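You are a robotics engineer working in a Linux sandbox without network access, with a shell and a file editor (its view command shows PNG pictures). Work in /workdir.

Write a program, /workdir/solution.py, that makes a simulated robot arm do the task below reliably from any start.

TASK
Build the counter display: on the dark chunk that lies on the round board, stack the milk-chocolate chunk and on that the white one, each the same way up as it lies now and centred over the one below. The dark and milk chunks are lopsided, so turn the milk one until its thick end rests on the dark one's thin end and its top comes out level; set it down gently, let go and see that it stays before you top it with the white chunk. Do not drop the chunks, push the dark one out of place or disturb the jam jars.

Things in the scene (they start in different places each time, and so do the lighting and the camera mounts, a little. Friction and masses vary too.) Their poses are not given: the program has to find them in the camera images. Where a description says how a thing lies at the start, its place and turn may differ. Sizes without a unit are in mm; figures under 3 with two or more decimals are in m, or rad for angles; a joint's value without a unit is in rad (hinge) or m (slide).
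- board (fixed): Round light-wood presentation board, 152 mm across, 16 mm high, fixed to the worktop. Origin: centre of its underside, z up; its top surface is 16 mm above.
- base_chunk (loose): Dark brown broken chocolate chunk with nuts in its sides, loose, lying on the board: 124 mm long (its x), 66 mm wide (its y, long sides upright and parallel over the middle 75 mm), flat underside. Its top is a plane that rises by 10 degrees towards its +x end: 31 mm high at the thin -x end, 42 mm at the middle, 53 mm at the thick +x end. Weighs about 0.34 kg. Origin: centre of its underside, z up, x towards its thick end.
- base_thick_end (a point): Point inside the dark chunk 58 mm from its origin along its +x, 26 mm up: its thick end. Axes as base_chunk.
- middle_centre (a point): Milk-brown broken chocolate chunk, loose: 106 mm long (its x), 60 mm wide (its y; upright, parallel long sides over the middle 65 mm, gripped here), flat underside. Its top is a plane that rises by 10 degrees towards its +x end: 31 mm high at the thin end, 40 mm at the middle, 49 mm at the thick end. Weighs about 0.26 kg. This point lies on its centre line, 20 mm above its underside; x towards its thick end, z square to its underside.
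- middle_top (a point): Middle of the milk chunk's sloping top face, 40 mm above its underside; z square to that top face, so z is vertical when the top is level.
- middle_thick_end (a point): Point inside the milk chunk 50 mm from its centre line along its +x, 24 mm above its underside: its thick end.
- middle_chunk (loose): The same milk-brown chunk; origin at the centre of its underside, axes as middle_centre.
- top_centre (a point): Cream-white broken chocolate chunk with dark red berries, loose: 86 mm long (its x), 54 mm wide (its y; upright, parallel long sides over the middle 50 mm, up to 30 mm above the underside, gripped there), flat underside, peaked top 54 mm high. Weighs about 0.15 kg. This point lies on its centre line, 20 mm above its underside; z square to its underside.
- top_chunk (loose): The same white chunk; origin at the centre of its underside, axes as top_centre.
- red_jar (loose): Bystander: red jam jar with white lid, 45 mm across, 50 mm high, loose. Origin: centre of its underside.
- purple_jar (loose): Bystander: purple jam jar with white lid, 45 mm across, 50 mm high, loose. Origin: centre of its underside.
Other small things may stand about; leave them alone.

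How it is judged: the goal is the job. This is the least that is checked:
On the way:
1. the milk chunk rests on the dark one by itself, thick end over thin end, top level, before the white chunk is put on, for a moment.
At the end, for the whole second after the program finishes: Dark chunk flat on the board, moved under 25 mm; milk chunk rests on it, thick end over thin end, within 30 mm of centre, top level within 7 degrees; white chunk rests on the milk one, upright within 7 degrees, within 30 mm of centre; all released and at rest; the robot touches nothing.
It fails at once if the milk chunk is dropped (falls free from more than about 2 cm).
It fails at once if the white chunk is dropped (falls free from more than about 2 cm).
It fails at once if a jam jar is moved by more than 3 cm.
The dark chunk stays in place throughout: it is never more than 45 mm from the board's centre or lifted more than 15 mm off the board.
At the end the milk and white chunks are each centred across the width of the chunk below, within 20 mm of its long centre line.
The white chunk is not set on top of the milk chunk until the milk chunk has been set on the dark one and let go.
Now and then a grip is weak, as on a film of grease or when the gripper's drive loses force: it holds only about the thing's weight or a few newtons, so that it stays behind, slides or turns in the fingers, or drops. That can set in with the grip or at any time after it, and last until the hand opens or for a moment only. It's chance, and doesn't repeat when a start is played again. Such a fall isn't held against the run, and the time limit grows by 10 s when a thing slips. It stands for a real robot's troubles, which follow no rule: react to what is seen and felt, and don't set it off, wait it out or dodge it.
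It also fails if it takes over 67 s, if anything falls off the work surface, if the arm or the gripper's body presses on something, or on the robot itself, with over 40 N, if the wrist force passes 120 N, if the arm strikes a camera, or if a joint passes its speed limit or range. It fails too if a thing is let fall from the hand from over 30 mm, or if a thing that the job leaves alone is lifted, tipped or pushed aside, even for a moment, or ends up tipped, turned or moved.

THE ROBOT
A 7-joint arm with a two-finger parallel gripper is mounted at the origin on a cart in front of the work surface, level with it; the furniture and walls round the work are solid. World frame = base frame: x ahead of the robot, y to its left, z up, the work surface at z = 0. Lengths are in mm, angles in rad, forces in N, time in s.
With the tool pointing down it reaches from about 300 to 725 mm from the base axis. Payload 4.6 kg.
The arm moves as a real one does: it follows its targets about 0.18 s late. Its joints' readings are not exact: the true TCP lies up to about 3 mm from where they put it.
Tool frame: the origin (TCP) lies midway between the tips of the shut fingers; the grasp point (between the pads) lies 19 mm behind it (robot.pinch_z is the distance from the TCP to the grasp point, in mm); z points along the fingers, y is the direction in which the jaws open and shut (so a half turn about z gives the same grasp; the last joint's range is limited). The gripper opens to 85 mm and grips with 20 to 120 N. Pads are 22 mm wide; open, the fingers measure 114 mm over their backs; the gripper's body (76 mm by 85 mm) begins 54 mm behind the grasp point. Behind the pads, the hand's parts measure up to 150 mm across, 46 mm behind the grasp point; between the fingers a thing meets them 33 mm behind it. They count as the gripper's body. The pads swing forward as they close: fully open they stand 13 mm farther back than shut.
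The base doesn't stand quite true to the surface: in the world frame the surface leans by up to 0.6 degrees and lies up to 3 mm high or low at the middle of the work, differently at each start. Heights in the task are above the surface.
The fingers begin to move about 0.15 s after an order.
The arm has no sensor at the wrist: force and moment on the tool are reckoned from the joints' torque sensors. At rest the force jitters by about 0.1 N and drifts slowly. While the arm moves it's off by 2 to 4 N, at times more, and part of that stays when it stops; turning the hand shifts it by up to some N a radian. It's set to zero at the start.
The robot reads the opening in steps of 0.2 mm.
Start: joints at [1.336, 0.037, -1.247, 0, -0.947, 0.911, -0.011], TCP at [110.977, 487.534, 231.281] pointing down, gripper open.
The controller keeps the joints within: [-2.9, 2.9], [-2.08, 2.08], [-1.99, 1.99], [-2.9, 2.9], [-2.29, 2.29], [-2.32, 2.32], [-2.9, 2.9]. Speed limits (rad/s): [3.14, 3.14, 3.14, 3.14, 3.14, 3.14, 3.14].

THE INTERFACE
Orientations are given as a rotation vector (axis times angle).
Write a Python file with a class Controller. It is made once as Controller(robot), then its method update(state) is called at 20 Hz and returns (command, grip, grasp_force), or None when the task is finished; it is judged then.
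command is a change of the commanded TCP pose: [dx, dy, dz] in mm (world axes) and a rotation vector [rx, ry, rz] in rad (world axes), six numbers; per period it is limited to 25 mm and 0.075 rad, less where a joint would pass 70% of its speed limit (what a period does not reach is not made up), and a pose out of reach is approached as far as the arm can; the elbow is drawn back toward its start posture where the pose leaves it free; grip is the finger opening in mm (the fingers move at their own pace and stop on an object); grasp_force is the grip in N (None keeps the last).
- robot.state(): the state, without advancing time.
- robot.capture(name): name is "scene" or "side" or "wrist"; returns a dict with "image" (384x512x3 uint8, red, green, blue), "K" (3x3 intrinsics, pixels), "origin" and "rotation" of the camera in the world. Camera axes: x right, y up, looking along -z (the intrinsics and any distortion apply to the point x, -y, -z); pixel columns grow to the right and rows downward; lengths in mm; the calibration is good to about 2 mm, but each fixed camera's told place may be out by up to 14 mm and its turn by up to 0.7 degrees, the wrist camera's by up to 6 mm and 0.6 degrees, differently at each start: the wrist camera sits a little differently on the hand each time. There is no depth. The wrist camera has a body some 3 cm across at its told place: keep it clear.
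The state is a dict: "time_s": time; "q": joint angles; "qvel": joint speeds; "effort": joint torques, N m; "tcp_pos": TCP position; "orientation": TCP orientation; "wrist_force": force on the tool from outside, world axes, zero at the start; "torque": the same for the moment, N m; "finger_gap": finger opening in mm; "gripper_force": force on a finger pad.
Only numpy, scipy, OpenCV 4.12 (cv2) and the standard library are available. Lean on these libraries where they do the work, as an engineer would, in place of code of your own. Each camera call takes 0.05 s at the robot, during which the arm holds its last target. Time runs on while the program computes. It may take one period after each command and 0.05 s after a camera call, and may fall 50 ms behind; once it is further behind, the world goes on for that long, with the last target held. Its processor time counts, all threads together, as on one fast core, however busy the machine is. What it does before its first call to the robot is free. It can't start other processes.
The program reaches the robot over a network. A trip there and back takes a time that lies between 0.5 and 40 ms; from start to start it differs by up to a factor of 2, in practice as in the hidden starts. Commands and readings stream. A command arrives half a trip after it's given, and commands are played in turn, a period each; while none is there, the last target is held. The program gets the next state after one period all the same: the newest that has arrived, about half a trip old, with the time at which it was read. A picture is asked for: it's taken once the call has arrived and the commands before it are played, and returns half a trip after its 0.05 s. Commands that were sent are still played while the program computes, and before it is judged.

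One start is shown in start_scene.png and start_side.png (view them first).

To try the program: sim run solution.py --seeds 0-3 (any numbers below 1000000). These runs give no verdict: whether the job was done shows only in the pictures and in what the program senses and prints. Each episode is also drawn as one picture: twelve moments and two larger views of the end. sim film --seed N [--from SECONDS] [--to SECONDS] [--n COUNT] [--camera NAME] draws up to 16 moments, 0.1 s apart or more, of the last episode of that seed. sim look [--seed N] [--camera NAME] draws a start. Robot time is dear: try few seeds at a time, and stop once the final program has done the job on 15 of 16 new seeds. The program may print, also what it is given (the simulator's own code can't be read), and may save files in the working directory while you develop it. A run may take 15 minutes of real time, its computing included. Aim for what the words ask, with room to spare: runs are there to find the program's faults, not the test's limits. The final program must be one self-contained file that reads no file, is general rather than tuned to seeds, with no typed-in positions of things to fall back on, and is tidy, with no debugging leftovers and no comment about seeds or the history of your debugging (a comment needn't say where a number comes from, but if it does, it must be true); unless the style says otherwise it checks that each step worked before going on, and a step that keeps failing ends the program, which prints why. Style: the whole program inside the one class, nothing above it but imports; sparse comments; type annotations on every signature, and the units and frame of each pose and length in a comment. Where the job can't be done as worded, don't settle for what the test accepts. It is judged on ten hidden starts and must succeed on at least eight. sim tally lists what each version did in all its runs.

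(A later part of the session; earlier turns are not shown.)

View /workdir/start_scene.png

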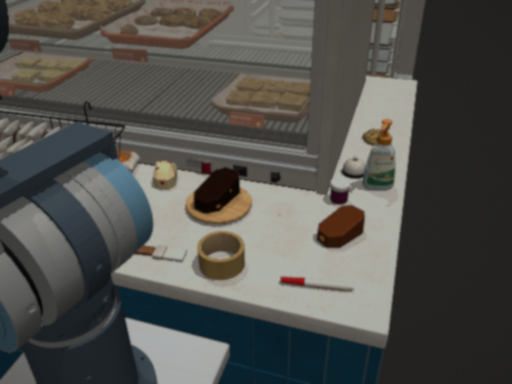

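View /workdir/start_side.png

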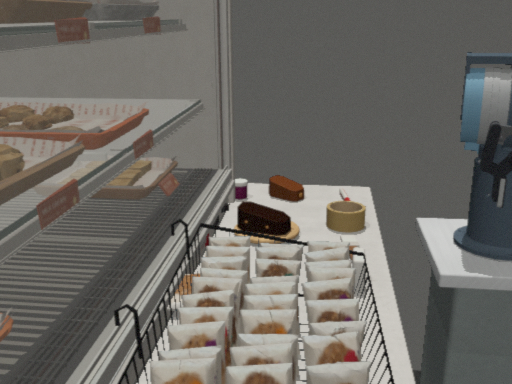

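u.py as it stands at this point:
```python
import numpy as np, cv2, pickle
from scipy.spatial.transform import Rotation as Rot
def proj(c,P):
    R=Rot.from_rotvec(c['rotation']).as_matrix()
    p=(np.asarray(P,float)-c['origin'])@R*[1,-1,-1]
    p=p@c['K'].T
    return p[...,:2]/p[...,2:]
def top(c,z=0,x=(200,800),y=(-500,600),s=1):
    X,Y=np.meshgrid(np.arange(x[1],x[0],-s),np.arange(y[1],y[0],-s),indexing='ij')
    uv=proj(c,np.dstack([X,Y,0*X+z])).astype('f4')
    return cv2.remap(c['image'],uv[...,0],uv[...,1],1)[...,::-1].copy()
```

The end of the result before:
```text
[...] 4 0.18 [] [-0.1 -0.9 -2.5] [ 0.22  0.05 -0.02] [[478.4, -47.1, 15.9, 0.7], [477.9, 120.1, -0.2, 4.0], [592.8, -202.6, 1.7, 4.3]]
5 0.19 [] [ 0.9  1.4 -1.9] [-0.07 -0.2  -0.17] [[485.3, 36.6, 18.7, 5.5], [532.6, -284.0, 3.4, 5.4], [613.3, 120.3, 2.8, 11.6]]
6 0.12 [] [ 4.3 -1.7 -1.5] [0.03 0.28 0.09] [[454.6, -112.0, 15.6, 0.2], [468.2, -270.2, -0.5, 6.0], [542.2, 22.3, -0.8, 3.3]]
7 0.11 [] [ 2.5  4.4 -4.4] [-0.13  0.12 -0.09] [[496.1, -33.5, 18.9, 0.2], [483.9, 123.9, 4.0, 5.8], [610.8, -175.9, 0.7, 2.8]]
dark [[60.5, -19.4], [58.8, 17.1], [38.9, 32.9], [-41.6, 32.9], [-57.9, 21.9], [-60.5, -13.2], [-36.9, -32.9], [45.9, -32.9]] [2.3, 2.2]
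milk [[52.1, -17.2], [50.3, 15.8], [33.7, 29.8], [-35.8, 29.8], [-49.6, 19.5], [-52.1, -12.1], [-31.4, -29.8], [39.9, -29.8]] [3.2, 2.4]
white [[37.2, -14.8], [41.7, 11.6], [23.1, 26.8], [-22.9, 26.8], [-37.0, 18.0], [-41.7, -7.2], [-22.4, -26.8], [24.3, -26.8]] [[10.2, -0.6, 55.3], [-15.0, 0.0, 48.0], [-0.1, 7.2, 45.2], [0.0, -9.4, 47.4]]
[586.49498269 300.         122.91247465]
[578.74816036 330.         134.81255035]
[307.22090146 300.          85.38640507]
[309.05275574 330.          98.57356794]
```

```bash
cd /workdir; cat > solution.py <<'E'
from typing import Any, Callable, Generator, Optional

import cv2
import numpy as np
from scipy.interpolate import PchipInterpolator
from scipy.optimize import least_squares
from scipy.spatial.transform import Rotation


class Controller:
    """Stacks the milk chunk on the dark one, and the white chunk on the milk one.

    Lengths are in mm, angles in rad, forces in N. A "pose" is a 4x4 transform, in the
    world frame unless stated. A "stance" is a TCP pose [x, y, z, yaw, tilt, roll] in the
    world frame: with no tilt or roll the fingers point down and the camera lies towards
    yaw; tilt turns the hand about the jaw axis, roll about the tool's x axis.
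    """

    Steps = Generator[np.ndarray, None, Any]
    PERIOD = 0.05  # s

    # Chunk outlines (x, y), mm, each in its own frame.
    OUTLINE = {
        "dark": [(60.5, -19.4), (58.8, 17.1), (38.9, 33), (-41.6, 33),
                 (-57.9, 21.9), (-60.5, -13.2), (-36.9, -33), (45.9, -33)],
        "milk": [(52.1, -17.2), (50.3, 15.8), (33.7, 30), (-35.8, 30),
                 (-49.6, 19.5), (-52.1, -12.1), (-31.4, -30), (39.9, -30)],
        "white": [(37.2, -14.8), (41.7, 11.6), (23.1, 27), (-22.9, 27),
                  (-37, 18), (-41.7, -7.2), (-22.4, -27), (24.3, -27)],
    }
    WHITE_ROOF = [(10, -0.5, 55), (-15, 0, 48), (0, 7, 45), (0, -9, 47)]  # mm, chunk frame
    WIDTH = {"dark": 66.0, "milk": 60.0, "white": 54.0}  # mm
    HEIGHT = {"dark": 42.0, "milk": 40.0, "white": 54.0}  # mm, at the middle
    SUPPORT = {"milk": "dark", "white": "milk"}
    SLOPE = np.radians(10)
    BOARD_RADIUS, BOARD_HEIGHT = 76.0, 16.0  # mm
    JAR_RADIUS, JAR_HEIGHT = 22.5, 50.0  # mm

    # The fixed furniture that bounds the workspace, mm, world frame.
    WALL_Y = -407.0
    CASE_X, CASE_END_Y, CASE_SILL_Z = 615.0, -240.0, 22.0
    BASKET_Y, BASKET_Z = 290.0, 135.0
    COUNTER_X = 330.0

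    # Arm: joint axes, and offsets (mm) to each joint and the TCP in the previous link's frame.
    AXES = np.array([(0, 0, 1), (0, 1, 0), (0, -1, 0), (0, 0, 1), (0, -1, 0), (0, 1, 0), (0, 0, 1)], float)
    LINKS = np.array([(0, 0, 295.2), (0, 0, 0), (0, 0, 277.3), (0, 12.9, 0),
                      (0, -7.2, 395.8), (0, 0, 139.3), (0, 0, 0), (0, 0, 367.8)])
    LIMITS = np.array([2.9, 2.08, 1.99, 2.9, 2.29, 2.32, 2.9])
    # Wrist motor housings: joint index, reach to the arm's right (mm), radius (mm).
    HOUSINGS = ((4, 160.0, 52.0), (5, 157.0, 45.0))

    SURVEY = ((460, 170, 210, 1.3, 0, 0), (480, -130, 200, 0.8, 0, 0),
              (420, -190, 200, -0.3, 0.3, 0), (450, 60, 200, -0.95, 0.15, 0))  # stances

    # How far a fit expects a chunk to be from its guess: x, y, z (mm), turns (rad), chunk frame.
    FLAT = np.array([30, 30, 2.5, 0.004, 0.004, 0.5])
    FREE = np.array([30, 30, 20, 0.2, 0.2, 0.5])
    HELD = np.array([15, 1.5, 15, 0.01, 0.3, 0.01])
    MOUNT = np.array([3.5, 3.5, 3.5, 0.006, 0.006, 0.006])  # the same for the wrist camera

    GRIP_FORCE = 60.0
    GRIP_HEIGHT = 25.0  # mm, grasp point above a chunk's underside
    APPROACH = 65.0  # mm, along the fingers
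    MAX_TRIES = 4

    def __init__(self, robot: Any) -> None:
        cv2.setNumThreads(1)
        self.shapes = {name: self._shape(name) for name in self.OUTLINE}
        self.robot = robot
        self.state = robot.state()
        self.rest_q = np.array(self.state["q"])
        self.stance = self._stance_of(self._tcp())
        self.opening = 85.0
        self.camera_on_hand = np.linalg.inv(self._tcp()) @ self._told_pose(robot.capture("wrist"))
        self.mount = np.eye(4)  # true wrist camera pose in the frame of its told pose
        self.chunks: dict[str, np.ndarray] = {}  # poses
        self.jars: list[np.ndarray] = []  # (x, y), mm, world frame
        self.job = self._job()

    def update(self, state: dict) -> Optional[tuple[np.ndarray, float, float]]:
        self.state = state
        try:
            return next(self.job), self.opening, self.GRIP_FORCE
        except StopIteration:
            print("Done: the stack stands.")
        except RuntimeError as error:
            print(f"Stopped: {error}")
        return None

    # ---------------------------------------------------------------- the job

    def _job(self) -> Steps:
        yield from self._survey()
        for name in self.SUPPORT:
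            for _ in range(self.MAX_TRIES):
                yield from self._transfer(name)
                yield from self._find_again(name)
                if self._is_stacked(name):
                    break
            else:
                raise RuntimeError(f"the {name} chunk is not in place after {self.MAX_TRIES} tries")

    def _survey(self) -> Steps:
        """Finds the chunks and jars, and calibrates the wrist camera's mount on the chunks."""
        views = yield from self._tour(self.SURVEY)
        for name in self.OUTLINE:
            self.chunks[name], _ = self._search(name, views)
        self._refine(views, list(self.OUTLINE), self.FLAT, calibrate=True)
        for name in self.OUTLINE:
            if not self._is_clear(name, views):
                views += yield from self._tour(self._viewpoints(self.chunks[name][:3, 3]))
                self.chunks[name], _ = self._search(name, views)
                self._refine(views, list(self.OUTLINE), self.FLAT, calibrate=True)
                if self._match(name, self.chunks[name], views)[0] < 0.45:
                    raise RuntimeError(f"cannot find the {name} chunk")
        self.jars = self._find_jars(views)

    def _transfer(self, name: str) -> Steps:
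        """One try at picking a chunk and setting it on its support. Ends with the hand clear."""
        pick, goal, held = self._plan(name)
        self.opening = self._opening(name, pick[5])
        ready = self._backed_off(pick)
        yield from self._travel(ready, self._skyline(name) + 25)
        yield from self._settle()
        if (yield from self._move(pick, speed=130, abort=self._bump_guard())):
            yield from self._settle()
            if (yield from self._grip(name)):
                yield from self._carry(name, goal, held)
        yield from self._release(name)

    def _grip(self, name: str) -> Steps:
        self.opening = 0.0
        yield from self._wait_for_fingers()
        return -3 < self.state["finger_gap"] - self.WIDTH[name] < 9

    def _carry(self, name: str, goal: np.ndarray, held: np.ndarray) -> Steps:
        """Takes the gripped chunk to the pose goal; held is its expected pose in the tool frame."""
        def lost() -> bool:
            return self.state["finger_gap"] < self.WIDTH[name] - 5

        yield from self._move(self._raised(self.stance, 14), speed=80, abort=lost)
        yield from self._settle()
        seen = None if lost() else self._in_hand(name, held)
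        if seen is None or self._has_slipped(seen, held):
            print(f"The {name} chunk did not lift cleanly; gripping again.")
            yield from self._set_down(16)
            return
        held = seen
        bump = self._bump_guard()
        hover = self._raised(self._stance_of(goal @ np.linalg.inv(held)), 22)
        sag = self.stance[2] - (self._matrix(self.stance) @ held)[2, 3]
        if (yield from self._travel(hover, self._skyline(name) + sag + 16, lambda: lost() or bump())):
            yield from self._settle()
        if lost():
            print(f"The {name} chunk slipped out of the hand.")
            return
        seen = self._in_hand(name, held)
        held = held if seen is None else seen
        place = self._stance_of(goal @ np.linalg.inv(held))
        yield from self._move(self._raised(place, 8), speed=60, abort=lambda: lost() or bump())
        yield from self._set_down(20)
        self.chunks[name] = self._tcp() @ held

    def _set_down(self, depth: float) -> Steps:
        """Creeps down by at most depth (mm) until the load is felt to rest on something."""
        yield from self._hold(3)
        forces = []
        for _ in range(int(depth / 0.6)):
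            yield self._step(self._raised(self.stance, -0.6))
            forces.append(self.state["wrist_force"][2])
            if forces[-1] - min(forces[-8:]) > 4.5:
                break
        yield self._step(self._raised(self.stance, self.state["tcp_pos"][2] - self.stance[2]))
        yield from self._hold(2)

    def _release(self, name: str) -> Steps:
        self.opening = max(self.opening, self._opening(name, 0.0))
        yield from self._wait_for_fingers()
        yield from self._move(self._backed_off(self.stance), speed=160)
        self.opening = 85.0

    def _find_again(self, name: str) -> Steps:
        """Looks where the chunk is believed to be, then over the whole counter."""
        views = yield from self._tour(self._viewpoints(self.chunks[name][:3, 3]))
        pose = self._fit(views, {name: self.chunks[name]}, self.FREE)[name]
        if self._match(name, pose, views)[0] < 0.55:
            pose, match = self._search(name, views, self.FREE)
            if match < 0.55:
                views += yield from self._tour(self.SURVEY[::-1])
                pose, match = self._search(name, views, self.FREE)
            if match < 0.45:
                raise RuntimeError(f"cannot find the {name} chunk again")
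        self.chunks[name] = pose

    def _is_stacked(self, name: str) -> bool:
        error = np.linalg.inv(self._seat(name)) @ self.chunks[name]
        top = self._top(name) if name == "milk" else self.chunks[name]
        return bool(np.all(np.abs(error[:3, 3]) < (16, 11, 8)) and top[2, 2] > np.cos(np.radians(5.5)))

    def _has_slipped(self, seen: np.ndarray, held: np.ndarray) -> bool:
        change = np.linalg.inv(held) @ seen
        return bool(abs(change[2, 3]) > 7 or change[2, 2] < np.cos(np.radians(7)))

    # ---------------------------------------------------------------- geometry

    @staticmethod
    def _pose(position: Any = (0, 0, 0), turn: Any = (0, 0, 0)) -> np.ndarray:
        """Pose from a position (mm) and a rotation vector (rad)."""
        pose = np.eye(4)
        pose[:3, :3] = cv2.Rodrigues(np.array(turn, float))[0]
        pose[:3, 3] = position
        return pose

    @staticmethod
    def _apply(pose: np.ndarray, points: np.ndarray) -> np.ndarray:
        return points @ np.swapaxes(pose[..., :3, :3], -1, -2) + pose[..., None, :3, 3]

    @staticmethod
    def _matrix(stance: np.ndarray) -> np.ndarray:
        """Pose(s) of stance(s)."""
        pose = np.tile(np.eye(4), stance.shape[:-1] + (1, 1))
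        pose[..., :3, :3] = Rotation.from_euler("ZYX", stance[..., 3:] * (1, -1, 1) + (0, 0, np.pi)).as_matrix()
        pose[..., :3, 3] = stance[..., :3]
        return pose

    @staticmethod
    def _stance_of(pose: np.ndarray) -> np.ndarray:
        """Stance(s) of pose(s), with the yaw wound so that the last joint is within half a turn."""
        angles = Rotation.from_matrix(pose[..., :3, :3] * (1, -1, -1)).as_euler("ZYX") * (1, -1, 1)
        bearing = np.arctan2(pose[..., 1, 3], pose[..., 0, 3])
        angles[..., 0] = bearing + (angles[..., 0] - bearing + np.pi) % (2 * np.pi) - np.pi
        return np.concatenate([pose[..., :3, 3], angles], axis=-1)

    @staticmethod
    def _raised(stance: np.ndarray, height: float) -> np.ndarray:
        return stance + (0, 0, height, 0, 0, 0)

    def _backed_off(self, stance: np.ndarray) -> np.ndarray:
        return stance - np.r_[self._matrix(stance)[:3, 2] * self.APPROACH, 0, 0, 0]

    def _tcp(self) -> np.ndarray:
        return self._pose(self.state["tcp_pos"], self.state["orientation"])

    def _shape(self, name: str) -> np.ndarray:
        """Corners of a chunk, mm, in its own frame."""
        outline = np.array(self.OUTLINE[name])
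        base = np.c_[outline, np.zeros(8)]
        if name == "white":
            return np.r_[base, base + (0, 0, 30), self.WHITE_ROOF]
        top = self.HEIGHT[name] + outline[:, 0] * np.tan(self.SLOPE)
        return np.r_[base, np.c_[outline, top - 2.5], np.c_[outline - np.sign(outline) * (1.2, 1.8), top]]

    def _top(self, name: str) -> np.ndarray:
        """Pose of the middle of a chunk's sloping top face."""
        return self.chunks[name] @ self._pose((0, 0, self.HEIGHT[name]), (0, -self.SLOPE, 0))

    def _seat(self, name: str) -> np.ndarray:
        """Pose a chunk should end in: weight over the middle of its support, ends swapped."""
        uphill = 20 * np.tan(self.SLOPE) if name == "milk" else 0.0
        return self._top(self.SUPPORT[name]) @ self._pose((uphill, 0, 0), (0, 0, np.pi))

    def _skyline(self, without: Optional[str] = None) -> float:
        """Height (mm, world frame) of the tallest thing on the counter."""
        tops = [self._apply(pose, self.shapes[name])[:, 2].max()
                for name, pose in self.chunks.items() if name != without]
        return max(tops + [self.JAR_HEIGHT])

    # ---------------------------------------------------------------- planning

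    def _arm(self, stances: np.ndarray) -> tuple[np.ndarray, np.ndarray]:
        """Joint angles, and rim points of the wrist housings (mm, world frame), for N stances."""
        goals, count = self._matrix(stances), len(stances)
        q = np.tile(self.rest_q, (count, 1))
        q[:, 0] = np.arctan2(stances[:, 1], stances[:, 0])
        q[:, 6] = q[:, 0] - stances[:, 3]
        cross = np.cross(np.eye(3), self.AXES[:, None])
        for _ in range(8):
            turn, point = np.tile(np.eye(3), (count, 1, 1)), np.zeros((count, 3))
            frames = []
            for link, skew, angle in zip(self.LINKS, cross, q.T[..., None, None]):
                point = point + turn @ link
                turn = turn @ (np.eye(3) + np.sin(angle) * skew + (1 - np.cos(angle)) * (skew @ skew))
                frames.append((point, turn))
            point = point + turn @ self.LINKS[7]
            jacobian = np.stack([np.c_[np.cross(frame @ axis, point - origin), frame @ axis]
                                 for (origin, frame), axis in zip(frames, self.AXES)], axis=2)
            twist = Rotation.from_matrix(goals[:, :3, :3] @ np.swapaxes(turn * (-1, -1, 1), 1, 2)).as_rotvec()
            relax = 0.7 * (self.rest_q - q)[..., None]
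            error = np.c_[goals[:, :3, 3] - point, twist][..., None] - jacobian @ relax
            across = np.swapaxes(jacobian, 1, 2)
            step = (relax + across @ np.linalg.solve(jacobian @ across + 1e-6 * np.eye(6), error))[..., 0]
            q += step / np.maximum(1, np.abs(step).max(axis=1, keepdims=True) / 0.8)
        ring = np.linspace(0, 2 * np.pi, 12, endpoint=False)
        rims = [frames[joint][0][:, None]
                + np.c_[radius * np.cos(ring), np.full(12, -reach), radius * np.sin(ring)]
                @ np.swapaxes(frames[joint][1], 1, 2) for joint, reach, radius in self.HOUSINGS]
        return q, np.concatenate(rims, axis=1)

    def _hand_points(self, opening: float) -> np.ndarray:
        """Corners of the fingers, the gripper's body and the camera, mm, tool frame."""
        half = opening / 2
        sections = [(11, half + 10, -8), (12, half + 14, -25), (13, half + 17, -42), (15, half + 26, -53),
                    (15, half + 33, -64), (15, half + 33, -95), (38, 43, -73), (38, 43, -150)]
        hand = [(x * i, y * j, z) for x, y, z in sections for i in (-1, 1) for j in (-1, 1)]
        return np.r_[hand, self.camera_on_hand[:3, 3] + 22 * np.r_[np.eye(3), -np.eye(3)]]

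    def _clearances(self, stances: np.ndarray, opening: float) -> tuple[np.ndarray, ...]:
        """For N stances: room to the wall and the display case (mm) and to the joint limits (rad)."""
        q, rims = self._arm(stances)
        points = np.concatenate([self._apply(self._matrix(stances), self._hand_points(opening)), rims], axis=1)
        return (points[..., 1].min(axis=1) - self.WALL_Y, self.CASE_X - points[..., 0].max(axis=1),
                (self.LIMITS - np.abs(q)).min(axis=1))

    def _room_to_things(self, stances: np.ndarray, opening: float, without: set[str]) -> np.ndarray:
        """For N stances: room (mm) between the hand and the basket, board, jars and other chunks."""
        cylinders = [(*jar, self.JAR_RADIUS, self.JAR_HEIGHT) for jar in self.jars]
        cylinders.append((*self.chunks["dark"][:2, 3], self.BOARD_RADIUS + 8, self.BOARD_HEIGHT))
        for name in set(self.chunks) - without:
            reach = self.shapes[name][:, 0].max() - self.WIDTH[name] / 2 + 3
            spine = np.array([(x, 0, self.HEIGHT[name] + 5) for x in (-reach, 0, reach)])
            cylinders += [(x, y, self.WIDTH[name] / 2 + 2, z) for x, y, z in self._apply(self.chunks[name], spine)]
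        x, y, z = np.moveaxis(self._apply(self._matrix(stances), self._hand_points(opening)), -1, 0)
        room = [np.maximum(np.hypot(x - cx, y - cy) - radius, z - top) for cx, cy, radius, top in cylinders]
        room.append(np.maximum(self.BASKET_Y - y, z - self.BASKET_Z))
        return np.min(room, axis=(0, 2))

    def _opening(self, name: str, roll: float) -> float:
        return min(85.0, self.WIDTH[name] + 18 + 40 * abs(roll))

    def _risk(self, name: str, poses: np.ndarray, without: set[str]) -> np.ndarray:
        """Cost of N hand poses; infinite where the arm would hit the wall or a joint limit."""
        stances, opening = self._stance_of(poses), self._opening(name, 0.05)
        wall, case, joints = self._clearances(stances, opening)
        things = self._room_to_things(stances, opening, without)
        shortfall = [(24 - wall) / 4, (8 - case) / 14, (7 - things) / 2.5, (0.15 - joints) / 0.05]
        cost = np.square(np.maximum(shortfall, 0)).sum(axis=0)
        return np.where((wall > 6) & (case > -55) & (joints > 0.03), cost, np.inf)

    def _plan(self, name: str) -> tuple[np.ndarray, np.ndarray, np.ndarray]:
        """Returns the pick stance, the chunk's goal pose and its pose in the tool frame when held.

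        Tilt about the jaw axis keeps the pads flat on the chunk's sides. Roll does not, and is
        used only where the wrist would otherwise meet the wall.
        """
        options = np.array([(flip, tilt, shift) for flip in (0, np.pi)
                            for tilt in np.radians(np.arange(-24, 25, 6)) for shift in (-8, 0, 8)])
        grasps = np.array([self._matrix(np.array([shift, 0, self.GRIP_HEIGHT + 6 * abs(tilt), flip, tilt, 0]))
                           @ self._pose((0, 0, self.robot.pinch_z)) for flip, tilt, shift in options])

        def best(chunk: np.ndarray, rolls: np.ndarray, scale: float, without: set[str]) -> tuple[np.ndarray, ...]:
            rolled = np.array([chunk @ self._pose((0, 0, 25 * abs(roll) / 2), (0, 0, 0))
                               @ self._pose((0, 0, self.GRIP_HEIGHT), (roll, 0, 0))
                               @ self._pose((0, 0, -self.GRIP_HEIGHT)) for roll in rolls])
            cost = self._risk(name, (rolled[:, None] @ grasps).reshape(-1, 4, 4), without)
            cost = cost.reshape(len(rolls), -1) + np.square(rolls / scale)[:, None]
            return cost.min(axis=0), rolled[cost.argmin(axis=0)]

        below = {name, self.SUPPORT[name], "dark"}
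        on_stack = np.linalg.norm((self.chunks[name] - self._seat(name))[:3, 3]) < 35
        pick_cost, starts = best(self.chunks[name], np.radians(np.arange(-18, 19, 3)), 0.09,
                                 below if on_stack else {name})
        picks = self._stance_of(starts @ grasps)
        pick_cost += np.square(options[:, 1] / 0.3) + np.square(options[:, 2] / 6)
        pick_cost += 0.2 * np.abs(picks[:, 3] - self.stance[3])
        plans = []
        for spin in (0, np.pi) if name == "white" else (0,):
            seat = self._seat(name) @ self._pose(turn=(0, 0, spin))
            cost, goals = best(seat, np.radians([-6, -3, 0, 3, 6]), 0.04, below)
            cost += pick_cost + 0.3 * np.abs(self._stance_of(goals @ grasps)[:, 3] - picks[:, 3])
            i = cost.argmin()
            plans.append((cost[i], picks[i], goals[i], np.linalg.inv(grasps[i])))
        cost, *plan = min(plans, key=lambda entry: entry[0])
        if not np.isfinite(cost):
            raise RuntimeError(f"no safe way to grip and place the {name} chunk")
        return tuple(plan)

    def _viewpoints(self, point: np.ndarray) -> np.ndarray:
        """Two stances from which the wrist camera sees a point (mm, world frame) from either side."""
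        stances = np.array([(np.clip(point[0] - 85, 390, 480), point[1] + side * 75, max(point[2] + 130, 170),
                             side * 0.25, 0.3, 0) for side in (-1, 1)])
        stances[:, 1] += max(0, 35 - self._clearances(stances, 85)[0].min()) * 1.2
        return stances[np.argsort(np.abs(stances[:, 3] - self.stance[3]))]

    # ---------------------------------------------------------------- motion

    def _step(self, stance: np.ndarray) -> np.ndarray:
        """The command that takes the commanded pose to a stance."""
        old, new = self._matrix(self.stance), self._matrix(stance)
        self.stance = stance
        return np.r_[new[:3, 3] - old[:3, 3], Rotation.from_matrix(new[:3, :3] @ old[:3, :3].T).as_rotvec()]

    def _hold(self, periods: int) -> Steps:
        for _ in range(periods):
            yield np.zeros(6)

    def _move(self, goal: np.ndarray, speed: float = 380.0, abort: Optional[Callable[[], bool]] = None,
              detour: bool = False) -> Steps:
        """Eases to a stance at a peak speed (mm/s); returns False if abort stopped it on the way."""
        knots = np.linspace(0, 1, 13)
        path = self.stance + knots[:, None] * (goal - self.stance)
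        if detour:
            wall, case, _ = self._clearances(path, 85)
            for room, margin, axis, push in ((wall, 30, 1, 1.2), (case, 10, 0, -1.0)):
                wanted = np.interp(knots, (0, 1), np.minimum(room[[0, -1]], margin))
                path[:, axis] += push * np.maximum(wanted - room, 0)
        legs = np.diff(path, axis=0)
        times = np.maximum(np.linalg.norm(legs[:, :3], axis=1) / speed, np.linalg.norm(legs[:, 3:], axis=1) / 1.35)
        times = np.r_[0, np.cumsum(times + 1e-6)]
        curve = PchipInterpolator(times, path)
        cruise = max(2, int(np.ceil(times[-1] / self.PERIOD)))
        pace = np.convolve(np.ones(cruise), np.hanning(9))[1:-1]
        for time in np.cumsum(pace) / pace.sum() * times[-1]:
            yield self._step(curve(time))
            if abort is not None and abort():
                yield from self._halt()
                return False
        return True

    def _halt(self) -> Steps:
        """Takes back the part of the commanded motion that the arm has not yet made."""
        here = self._stance_of(self._tcp())
        for stance in np.linspace(self.stance, here, 6)[1:]:
            yield self._step(stance)

    def _travel(self, goal: np.ndarray, height: float, abort: Optional[Callable[[], bool]] = None) -> Steps:
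        """Goes to a stance, crossing the counter with the TCP at least height (mm, world frame) up."""
        start, end = (self._raised(stance, max(0, height - stance[2])) for stance in (self.stance, goal))
        for leg, crossing in ((start, False), (end, True), (goal, False)):
            if np.abs(leg - self.stance).max() > 1e-3:
                if not (yield from self._move(leg, 380 if crossing else 220, abort, detour=crossing)):
                    return False
        return True

    def _settle(self) -> Steps:
        """Waits for the arm to rest, and makes up any motion that the arm's limits cut short."""
        goal = self.stance
        for _ in range(3):
            yield from self._hold(3)
            for _ in range(12):
                if np.abs(self.state["qvel"]).max() < 0.025:
                    break
                yield from self._hold(1)
            error = np.linalg.inv(self._matrix(goal)) @ self._tcp()
            if np.linalg.norm(error[:3, 3]) < 3 and Rotation.from_matrix(error[:3, :3]).magnitude() < 0.02:
                return
            self.stance = self._stance_of(self._tcp())
            yield from self._move(goal, speed=100)
        raise RuntimeError("the arm does not reach its target")

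    def _bump_guard(self) -> Callable[[], bool]:
        """A test, to be called every period, for a sudden change of the force on the hand."""
        forces = []

        def bumped() -> bool:
            forces.append(self.state["wrist_force"])
            return bool(np.linalg.norm(forces[-1] - forces[-4:][0]) > 14)
        return bumped

    def _wait_for_fingers(self) -> Steps:
        gaps = []
        while len(gaps) < 7 or (np.ptp(gaps[-3:]) > 0.3 and len(gaps) < 40):
            yield from self._hold(1)
            gaps.append(self.state["finger_gap"])

    def _tour(self, stances: Any) -> Steps:
        views = []
        for stance in np.array(stances, float):
            yield from self._travel(stance, self._skyline() + 25)
            yield from self._settle()
            views.append(self._look())
        return views

    # ---------------------------------------------------------------- vision

    def _told_pose(self, shot: dict) -> np.ndarray:
        """Camera pose with x right, y down and z along the view."""
        return self._pose(shot["origin"], shot["rotation"]) * (1, -1, -1, 1)

    def _project(self, view: dict, points: np.ndarray) -> np.ndarray:
        """Pixels of points (mm, world frame)."""
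        rays = self._apply(np.linalg.inv(view["pose"] @ self.mount), points) @ view["K"].T
        return (rays[..., :2] / np.maximum(rays[..., 2:], 10)).astype(np.float32)

    def _silhouette(self, view: dict, points: np.ndarray, grow: int = 0) -> np.ndarray:
        hull = cv2.convexHull(self._project(view, points)).round().astype(np.int32)
        mask = cv2.fillConvexPoly(np.zeros(view["image"].shape[:2], np.uint8), hull, 1)
        return cv2.polylines(mask, [hull], True, 1, 2 * grow + 1) > 0

    @staticmethod
    def _sample(image: np.ndarray, pixels: np.ndarray) -> np.ndarray:
        return cv2.remap(image.astype(np.float32, copy=False), pixels, None, cv2.INTER_LINEAR)

    def _look(self) -> dict:
        """A wrist picture, with the hand masked out and its pixels sorted by colour."""
        shot = self.robot.capture("wrist")
        image = cv2.GaussianBlur(shot["image"].astype(np.float32), (0, 0), 0.8)
        view = {"image": image, "K": shot["K"], "pose": self._told_pose(shot)}
        view["tool"] = view["pose"] @ np.linalg.inv(self.camera_on_hand)
        half = self.state["finger_gap"] / 2
        finger = np.array([(x, y, z) for x in (-13, 13) for y, z in
                           ((half, -4), (half + 9, -4), (half, -75), (half + 22, -40), (half + 45, -75))])
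        view["free"] = np.ones(image.shape[:2], bool)
        view["free"][-40:] = False
        for side in (1, -1):
            view["free"] &= ~self._silhouette(view, self._apply(view["tool"], finger * (1, side, 1)), 9)

        # Colours are log ratios against the lit counter, which cancels shadow and tinted light.
        pixels = image[::4, ::4][view["free"][::4, ::4]]
        pixels = pixels[pixels[:, 2] > 0.8 * pixels[:, 0]]
        counter = np.median(pixels[pixels[:, 2] >= np.percentile(pixels[:, 2], 65)], axis=0)
        level, green, blue = cv2.split(np.log(image / counter + 0.03))
        red, yellow = level - green, green - blue
        brown = ((red > 0.13) & (red < 0.95) & (yellow > -0.03) & ((red > yellow + 0.03) | (level < -1.25))
                 | (level < -2.1))
        warmth = red + yellow + 0.45 * level
        berry = (red > 0.3) & (yellow < 0.25) & (level > -1.3) & (red > 2.5 * yellow)
        view.update(brown=brown, dark=brown & (warmth < 0.15), milk=brown & (warmth > 0.1), berry=berry,
                    white=(yellow - 0.5 * red > 0.1) & (yellow < 0.38) & (red + yellow < 0.55) & ~brown,
                    wood=(yellow > 0.29) & ~brown, jam=(red > 0.22) & (yellow < -0.02) & (level > -2.2))
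        return view

    def _in_sight(self, view: dict, points: np.ndarray) -> np.ndarray:
        """Which points (mm, world frame) the display case does not hide."""
        eye = view["pose"][:3, 3]
        share = (self.CASE_X - 5 - eye[0]) / np.maximum(points[..., :1] - eye[0], 1e-6)
        crossing = eye + np.minimum(share, 1) * (points - eye)
        return (share[..., 0] > 1) | (crossing[..., 2] < self.CASE_SILL_Z) | (crossing[..., 1] < self.CASE_END_Y)

    def _masks(self, name: str, pose: np.ndarray, view: dict) -> tuple[np.ndarray, np.ndarray]:
        """The pixels coloured like a chunk, and the pixels where nothing is in front of it."""
        colour = view["white"] | view["berry"] if name == "white" else view["brown"]
        free, eye = view["free"], view["pose"][:3, 3]
        for other, other_pose in self.chunks.items():
            if other == name:
                continue
            outline = self._silhouette(view, self._apply(other_pose, self.shapes[other]), 3)
            if np.linalg.norm(other_pose[:3, 3] - eye) < np.linalg.norm(pose[:3, 3] - eye) - 10:
                free = free & ~outline
            elif name != "white":
                colour = colour & (~outline | view[name])
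        return colour.astype(np.float32), free.astype(np.float32)

    def _edges(self, name: str, pose: np.ndarray, view: dict, masks: tuple[np.ndarray, np.ndarray],
               reach: int) -> tuple[np.ndarray, ...]:
        """Seeks the chunk's edge within reach (pixels) of points along its predicted silhouette.

        Returns the visible points (mm, chunk frame), their outward normals and predicted pixels,
        and the distance to the edge along each normal (pixels; nan where there is none).
        """
        shape = self.shapes[name]
        corners = self._project(view, self._apply(pose, shape)).clip(-999, 999)
        first = cv2.convexHull(corners, returnPoints=False)[:, 0]
        second = np.roll(first, -1)
        sides = corners[second] - corners[first]
        lengths = np.linalg.norm(sides, axis=1) + 1e-6
        ends = np.cumsum(lengths)
        along = np.linspace(0, ends[-1], 60, endpoint=False)
        side = np.searchsorted(ends, along, side="right")
        share = (1 - (ends[side] - along) / lengths[side])[:, None]
        points = shape[first[side]] * (1 - share) + shape[second[side]] * share
        normals = (sides[:, ::-1] * (1, -1) / lengths[:, None])[side]
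        world = self._apply(pose, points)
        pixels = self._project(view, world)

        offsets = np.arange(-reach - 4, reach + 5)
        lines = (pixels[:, None] + normals[:, None] * offsets[:, None]).astype(np.float32)
        visible = (self._sample(masks[1], lines[:, reach:-reach]) > 0.99).all(axis=1) & self._in_sight(view, world)
        border = np.cumsum(self._sample(masks[0], lines) - 0.5, axis=1).argmax(axis=1)
        found = (border >= 3) & (border < len(offsets) - 4)
        change = np.diff(self._sample(view["image"], lines), axis=1)
        change = np.square(change - 0.75 * change.mean(axis=2, keepdims=True)).sum(axis=2) + 1e-6
        near = border.clip(3, len(offsets) - 5)[:, None] + np.arange(-2, 3)
        peak = near[:, :1] + np.take_along_axis(change, near, 1).argmax(axis=1)[:, None] + np.arange(-1, 2)
        distance = np.average(offsets[peak] + 0.5, weights=np.take_along_axis(change, peak, 1), axis=1)
        return points[visible], normals[visible], pixels[visible], np.where(found, distance, np.nan)[visible]

    def _fit(self, views: list[dict], guesses: dict[str, np.ndarray], spread: np.ndarray,
             reaches: tuple[int, ...] = (14, 8, 4), calibrate: bool = False) -> dict[str, np.ndarray]:
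        """Chunk poses whose silhouettes best fit the views; with calibrate, the camera mount too."""
        masks = {name: [self._masks(name, pose, view) for view in views] for name, pose in guesses.items()}
        spreads = np.concatenate([spread] * len(guesses) + [self.MOUNT] * calibrate)

        def unpack(x: np.ndarray) -> tuple[dict[str, np.ndarray], np.ndarray]:
            moves = [self._pose(move[:3], move[3:]) for move in (x * spreads).reshape(-1, 6)]
            return ({name: guess @ move for (name, guess), move in zip(guesses.items(), moves)},
                    moves[-1] if calibrate else self.mount)

        def residuals(x: np.ndarray) -> np.ndarray:
            poses, mount = unpack(x)
            lens = views[0]["K"] @ np.linalg.inv(mount)[:3]
            errors = [x]
            for name, to_camera, points, normals, targets in matches:
                projection = lens @ to_camera @ poses[name]
                rays = points @ projection[:, :3].T + projection[:, 3]
                errors.append(0.7 * np.arcsinh((rays[:, :2] / rays[:, 2:] * normals).sum(axis=1) - targets))
            return np.concatenate(errors)

        x, poses = np.zeros(len(spreads)), guesses
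        for reach in reaches:
            matches = []
            for name, pose in poses.items():
                for view, mask in zip(views, masks[name]):
                    points, normals, pixels, distance = self._edges(name, pose, view, mask, reach)
                    good = np.isfinite(distance)
                    if good.sum() > 3:
                        targets = (pixels * normals).sum(axis=1) + distance
                        matches.append((name, np.linalg.inv(view["pose"]), points[good], normals[good], targets[good]))
            x = least_squares(residuals, x, ftol=3e-3, max_nfev=8).x
            poses, self.mount = unpack(x)
        return poses

    def _refine(self, views: list[dict], names: list[str], spread: np.ndarray, calibrate: bool) -> None:
        self.chunks.update(self._fit(views, {name: self.chunks[name] for name in names}, spread, (8, 5, 4), calibrate))

    def _match(self, name: str, pose: np.ndarray, views: list[dict]) -> tuple[float, int]:
        """How well the visible silhouette lies on edges (0 to 1), and how many of its points show."""
        distance = np.concatenate([self._edges(name, pose, view, self._masks(name, pose, view), 5)[3]
                                   for view in views])
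        return np.nansum(np.exp(-np.square(distance / 2))) / max(len(distance), 20), len(distance)

    def _is_clear(self, name: str, views: list[dict]) -> bool:
        match, count = self._match(name, self.chunks[name], views)
        return match > 0.7 and count > 90

    def _top_view(self, views: list[dict], key: str, grid: np.ndarray) -> np.ndarray:
        """Share of the views in which each grid point (mm, world frame) has a colour."""
        votes, count = 0.025, 0.1
        for view in views:
            pixels = self._project(view, grid)
            visible = self._sample(view["free"], pixels) * self._in_sight(view, grid)
            votes, count = votes + visible * self._sample(view[key], pixels), count + visible
        return (votes / count).astype(np.float32)

    def _search(self, name: str, views: list[dict], spread: np.ndarray = FLAT) -> tuple[np.ndarray, float]:
        """Finds a chunk anywhere on the counter. Returns its pose and how well that matches."""
        cell = 4.0  # mm
        floor = self.BOARD_HEIGHT if name == "dark" else 0.0
        x, y = np.meshgrid(np.arange(self.COUNTER_X, self.CASE_X + 70, cell),
                           np.arange(self.WALL_Y, self.BASKET_Y, cell))
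        grid = np.dstack([x, y, np.full_like(x, floor + 25)])
        if name == "white":
            inside = around = self._top_view(views, "white", grid)
        else:
            around = self._top_view(views, "brown", grid)
            inside = (around + self._top_view(views, name, grid)) / 2
            around = around + self._top_view(views, "wood", grid) * (-1 if name == "dark" else 0.5)
        yaws = np.arange(12) * np.pi / 12
        scores = []
        for yaw in yaws:
            outline = self._apply(self._pose(turn=(0, 0, yaw)), self.shapes[name][:8])[:, :2]
            body = cv2.fillConvexPoly(np.zeros((45, 45), np.uint8), (outline / cell + 22).round().astype(np.int32), 1)
            ring = cv2.dilate(body, np.ones((9, 9))) - body
            scores.append(cv2.filter2D(inside, -1, body / body.sum()) - cv2.filter2D(around, -1, ring / ring.sum()))
        turn, row, column = np.unravel_index(np.argmax(scores), np.shape(scores))

        # The white chunk's outline is nearly round, so it needs more starting turns.
        results = []
        for yaw in yaws[turn] + np.linspace(0, 2 * np.pi, 8 if name == "white" else 2, endpoint=False):
            guess = self._pose((x[row, column], y[row, column], floor), (0, 0, yaw))
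            pose = self._fit(views, {name: guess}, spread)[name]
            results.append((pose, self._match(name, pose, views)[0]))
        return max(results, key=lambda result: result[1])

    def _find_jars(self, views: list[dict]) -> list[np.ndarray]:
        """Jar centres (x, y; mm, world frame), one for each sighting of jam below a lid."""
        jars = []
        for view in views:
            jam = view["jam"] & view["free"]
            for name, pose in self.chunks.items():
                jam &= ~self._silhouette(view, self._apply(pose, self.shapes[name]), 4)
            jam = cv2.morphologyEx(jam.astype(np.uint8), cv2.MORPH_OPEN, np.ones((3, 3)))
            _, _, stats, centres = cv2.connectedComponentsWithStats(jam)
            camera = view["pose"] @ self.mount
            for centre in centres[1:][stats[1:, cv2.CC_STAT_AREA] > 60]:
                ray = camera[:3, :3] @ np.linalg.solve(view["K"], (*centre, 1))
                near_side = camera[:2, 3] + ray[:2] * (20 - camera[2, 3]) / ray[2]
                jars.append(near_side + 0.7 * self.JAR_RADIUS * ray[:2] / np.linalg.norm(ray[:2]))
        return jars

    def _in_hand(self, name: str, held: np.ndarray) -> Optional[np.ndarray]:
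        """The held chunk's pose in the tool frame, or None if it is not seen there."""
        view = self._look()
        pose = self._fit([view], {name: view["tool"] @ held}, self.HELD, (30, 16, 8, 5))[name]
        if self._match(name, pose, [view])[0] < 0.4:
            return None
        return np.linalg.inv(view["tool"]) @ pose
E
cat > off.py <<'E'
import os;os.environ['OMP_NUM_THREADS']='1';os.environ['OPENBLAS_NUM_THREADS']='1'
from u import *
import glob,time,solution
np.set_printoptions(suppress=True,precision=2,linewidth=200)
class Rb:
    pinch_z=18.7
    def __init__(s): o=pickle.load(open('d/p0.pkl','rb'));s.st=o['st'];s.c=o['wrist']
    def state(s): return s.st
    def capture(s,n): return s.c
def draw(c,v,poses):
    im=(255*(v['image'][...,::-1]/255)**.7).astype('u1').copy()
    im[~v['free']]//=2;im[~v['free'],0]+=60
    for k,p in poses.items(): cv2.polylines(im,[(cv2.convexHull(c._project(v,c._apply(p,c.shapes[k])))*8).astype('i4')],1,(0,255,0),1,16,3)
    for j in c.jars:
        a=np.linspace(0,6.3,20);cv2.polylines(im,[c._project(v,np.c_[j[0]+22.5*np.cos(a),j[1]+22.5*np.sin(a),0*a+50]).astype('i4')],1,(0,0,255))
    return im
def desc(p): return np.r_[p[:3,3],Rot.from_matrix(p[:3,:3]).as_euler('ZYX',degrees=1)].round(1)
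if __name__=='__main__':
  R=[]
  for n in sorted(glob.glob('d/s_*')):
    f,caps,l=pickle.load(open(n,'rb'));r=Rb();c=solution.Controller(r);V=[];t=time.time()
    for st,cam in caps: r.c=cam;V.append(c._look())
    t1=time.time()
    for k in c.OUTLINE: c.chunks[k],m=c._search(k,V)
    c._refine(V,list(c.OUTLINE),c.FLAT,True);c.jars=c._find_jars(V);t2=time.time()
    print(n,desc(c.mount),'t',t1-t,t2-t1)
    for k in c.chunks: print('  ',k,desc(c.chunks[k]),c._match(k,c.chunks[k],V))
    R.append(np.hstack([draw(c,v,c.chunks) for v in V]))
    c.stance=np.array(c.SURVEY[-1],float)
    for k in ('milk','white'):
        t=time.time();p,g,h=c._plan(k);t=time.time()-t;pl=c._stance_of(g@np.linalg.inv(h));S=np.array([p,pl])
        print('   plan',k,np.c_[S[:,:3],np.degrees(S[:,3:])].round(0).tolist(),np.round(c._clearances(S,78),1).tolist(),c._room_to_things(S[:1],78,{k}),round(t,2));c.chunks[k]=g
  cv2.imwrite('m.png',cv2.resize(np.vstack(R),None,fx=.72,fy=.72,interpolation=3))
E
python3 off.py
```

View /workdir/m.png

```text
d/s_2.pkl [ 3.7 -2.1 -3.9  0.2  0.2  0. ] t 0.053887367248535156 0.6606342792510986
   dark [ 504.6 -144.    20.1 -169.6    0.1   -0. ] (np.float64(0.5977180773143337), 147)
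   milk [485.6 108.8   2.3 -68.   -0.   -0.1] (np.float64(0.8557929344540774), 160)
   white [ 487.  -328.     1.7    3.9    0.    -0. ] (np.float64(0.8207507372103492), 81)
   plan milk [[487.0, 105.0, 10.0, -68.0, 12.0, -0.0], [506.0, -144.0, 70.0, 10.0, 2.0, 0.0]] [[411.4, 97.5], [49.0, 5.4], [0.3, 0.5]] [50.53] 0.07
   plan white [[489.0, -333.0, 14.0, 6.0, 6.0, -18.0], [510.0, -143.0, 109.0, 10.0, 6.0, 0.0]] [[23.0, 93.7], [36.3, 12.1], [0.3, 0.5]] [29.11] 0.09
d/s_3.pkl [ 2.3 -0.1 -2.5 -0.3 -0.1  0.3] t 0.039389848709106445 0.650113582611084
   dark [501.    1.2  16.9   9.4   0.   -0.1] (np.float64(0.95735626674027), 198)
   milk [ 450.5 -284.8   -1.3 -107.     0.     0. ] (np.float64(0.9564698935569949), 109)
   white [494.1 206.   -0.5 162.4   0.    0.1] (np.float64(0.920395192952391), 84)
   plan milk [[449.0, -288.0, 7.0, 73.0, -12.0, -0.0], [499.0, 1.0, 67.0, 9.0, -2.0, -0.0]] [[29.5, 251.6], [86.8, 2.3], [0.4, 0.5]] [60.62] 0.09
   plan white [[494.0, 206.0, 6.0, -18.0, 0.0, -0.0], [498.0, 1.0, 105.0, 9.0, -0.0, -0.0]] [[416.1, 249.3], [20.3, 8.9], [0.5, 0.5]] [10.73] 0.08
d/s_4.pkl [-2.7  1.   0.4 -0.1  0.1  0. ] t 0.042829036712646484 0.7552018165588379
   dark [ 590.9 -201.5   13.5   32.9    0.    -0. ] (np.float64(0.9459822681467964), 55)
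   milk [ 432.9 -269.7   -3.9 -133.5    0.     0. ] (np.float64(0.8460933182334119), 115)
   white [ 402.   142.3   -2.2 -137.     0.1   -0. ] (np.float64(0.8495533268771516), 144)
   plan milk [[427.0, -278.0, 5.0, -134.0, 6.0, 6.0], [585.0, -206.0, 61.0, -147.0, -4.0, 0.0]] [[22.5, 25.5], [125.5, -20.5], [0.3, 0.7]] [60.94] 0.08
   plan white [[401.0, 141.0, 5.0, 43.0, -6.0, 0.0], [590.0, -202.0, 103.0, -147.0, -6.0, 0.0]] [[387.1, 22.2], [87.2, -23.4], [0.3, 0.7]] [78.72] 0.11
d/s_5.pkl [-0.1 -1.1 -2.9 -0.   0.1  0.2] t 0.03478097915649414 0.7730121612548828
   dark [478.3 -47.   16.6  42.3   0.    0.1] (np.float64(0.9297834303300274), 194)
   milk [ 477.9  120.2    0.  -133.4   -0.1    0. ] (np.float64(0.910787410590847), 159)
   white [ 598.7 -208.8    1.6 -152.1   -0.     0. ] (np.float64(0.8946172838524651), 61)
   plan milk [[478.0, 120.0, 6.0, -133.0, 0.0, 0.0], [480.0, -45.0, 65.0, -138.0, -10.0, -0.0]] [[343.0, 154.6], [56.6, 83.5], [0.3, 0.2]] [39.32] 0.09
   plan white [[605.0, -208.0, 12.0, -150.0, -18.0, 6.0], [480.0, -46.0, 108.0, -138.0, -18.0, -0.0]] [[23.0, 121.8], [-18.9, 90.3], [0.4, 0.2]] [16.55] 0.11
d/s_6.pkl [ 0.6  1.2 -0.9 -0.2 -0.1 -0.1] t 0.0317995548248291 0.7797715663909912
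   dark [485.4  36.6  17.9 -46.6  -0.1   0. ] (np.float64(0.9386065296632613), 186)
   milk [ 532.8 -284.1    2.2  -49.2    0.    -0.1] (np.float64(0.9286108470356599), 64)
   white [ 618.4  137.9    1.2 -148.4   -0.     0.1] (np.float64(0.8207816769184526), 72)
   plan milk [[535.0, -288.0, 11.0, -49.0, 12.0, -3.0], [484.0, 38.0, 68.0, 133.0, 2.0, -0.0]] [[27.7, 267.4], [22.3, 66.1], [0.5, 0.4]] [159.3] 0.06
   plan white [[617.0, 137.0, 10.0, -148.0, -18.0, 0.0], [484.0, 38.0, 109.0, -47.0, -18.0, 0.0]] [[296.0, 185.1], [-35.6, 28.9], [0.3, 0.7]] [3.71] 0.12
d/s_7.pkl [ 3.8 -1.1 -5.2  0.2  0.3 -0. ] t 0.03843426704406738 0.851276159286499
   dark [ 458.3 -111.    18.6 -168.     0.     0.1] (np.float64(0.5572429229398327), 182)
   milk [ 467.2 -269.8    2.6  -16.    -0.    -0.1] (np.float64(0.9425055205566798), 101)
   white [ 541.8   22.4    3.3 -171.9   -0.    -0. ] (np.float64(0.8813599766714557), 170)
   plan milk [[469.0, -272.0, 11.0, -15.0, 6.0, -6.0], [458.0, -111.0, 68.0, 12.0, -4.0, -0.0]] [[22.2, 138.9], [58.9, 39.3], [0.3, 0.4]] [20.67] 0.08
   plan white [[546.0, 23.0, 11.0, 8.0, 12.0, 0.0], [465.0, -109.0, 109.0, 12.0, 12.0, -0.0]] [[254.1, 119.7], [-7.6, 72.6], [0.2, 0.2]] [27.11] 0.1
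d/s_8.pkl [ 2.3  3.9 -3.3 -0.2  0.2 -0.1] t 0.03282666206359863 0.6859369277954102
   dark [496.3 -33.6  18.1  11.1  -0.2   0. ] (np.float64(0.9447908304627275), 196)
   milk [484.1 123.8   1.9 -29.2  -0.1   0.1] (np.float64(0.8193937524564741), 154)
   white [ 611.3 -175.8   -0.2  158.7    0.    -0. ] (np.float64(0.8564646389290931), 62)
   plan milk [[484.0, 124.0, 8.0, 151.0, -0.0, -0.0], [498.0, -33.0, 67.0, 11.0, 10.0, 0.0]] [[345.2, 199.6], [50.9, 34.3], [0.4, 0.2]] [24.79] 0.08
   plan white [[610.0, -173.0, 10.0, -23.0, 18.0, 6.0], [490.0, -35.0, 109.0, 11.0, 18.0, 0.0]] [[78.5, 186.9], [-35.6, 64.8], [0.3, 0.1]] [36.45] 0.1
```

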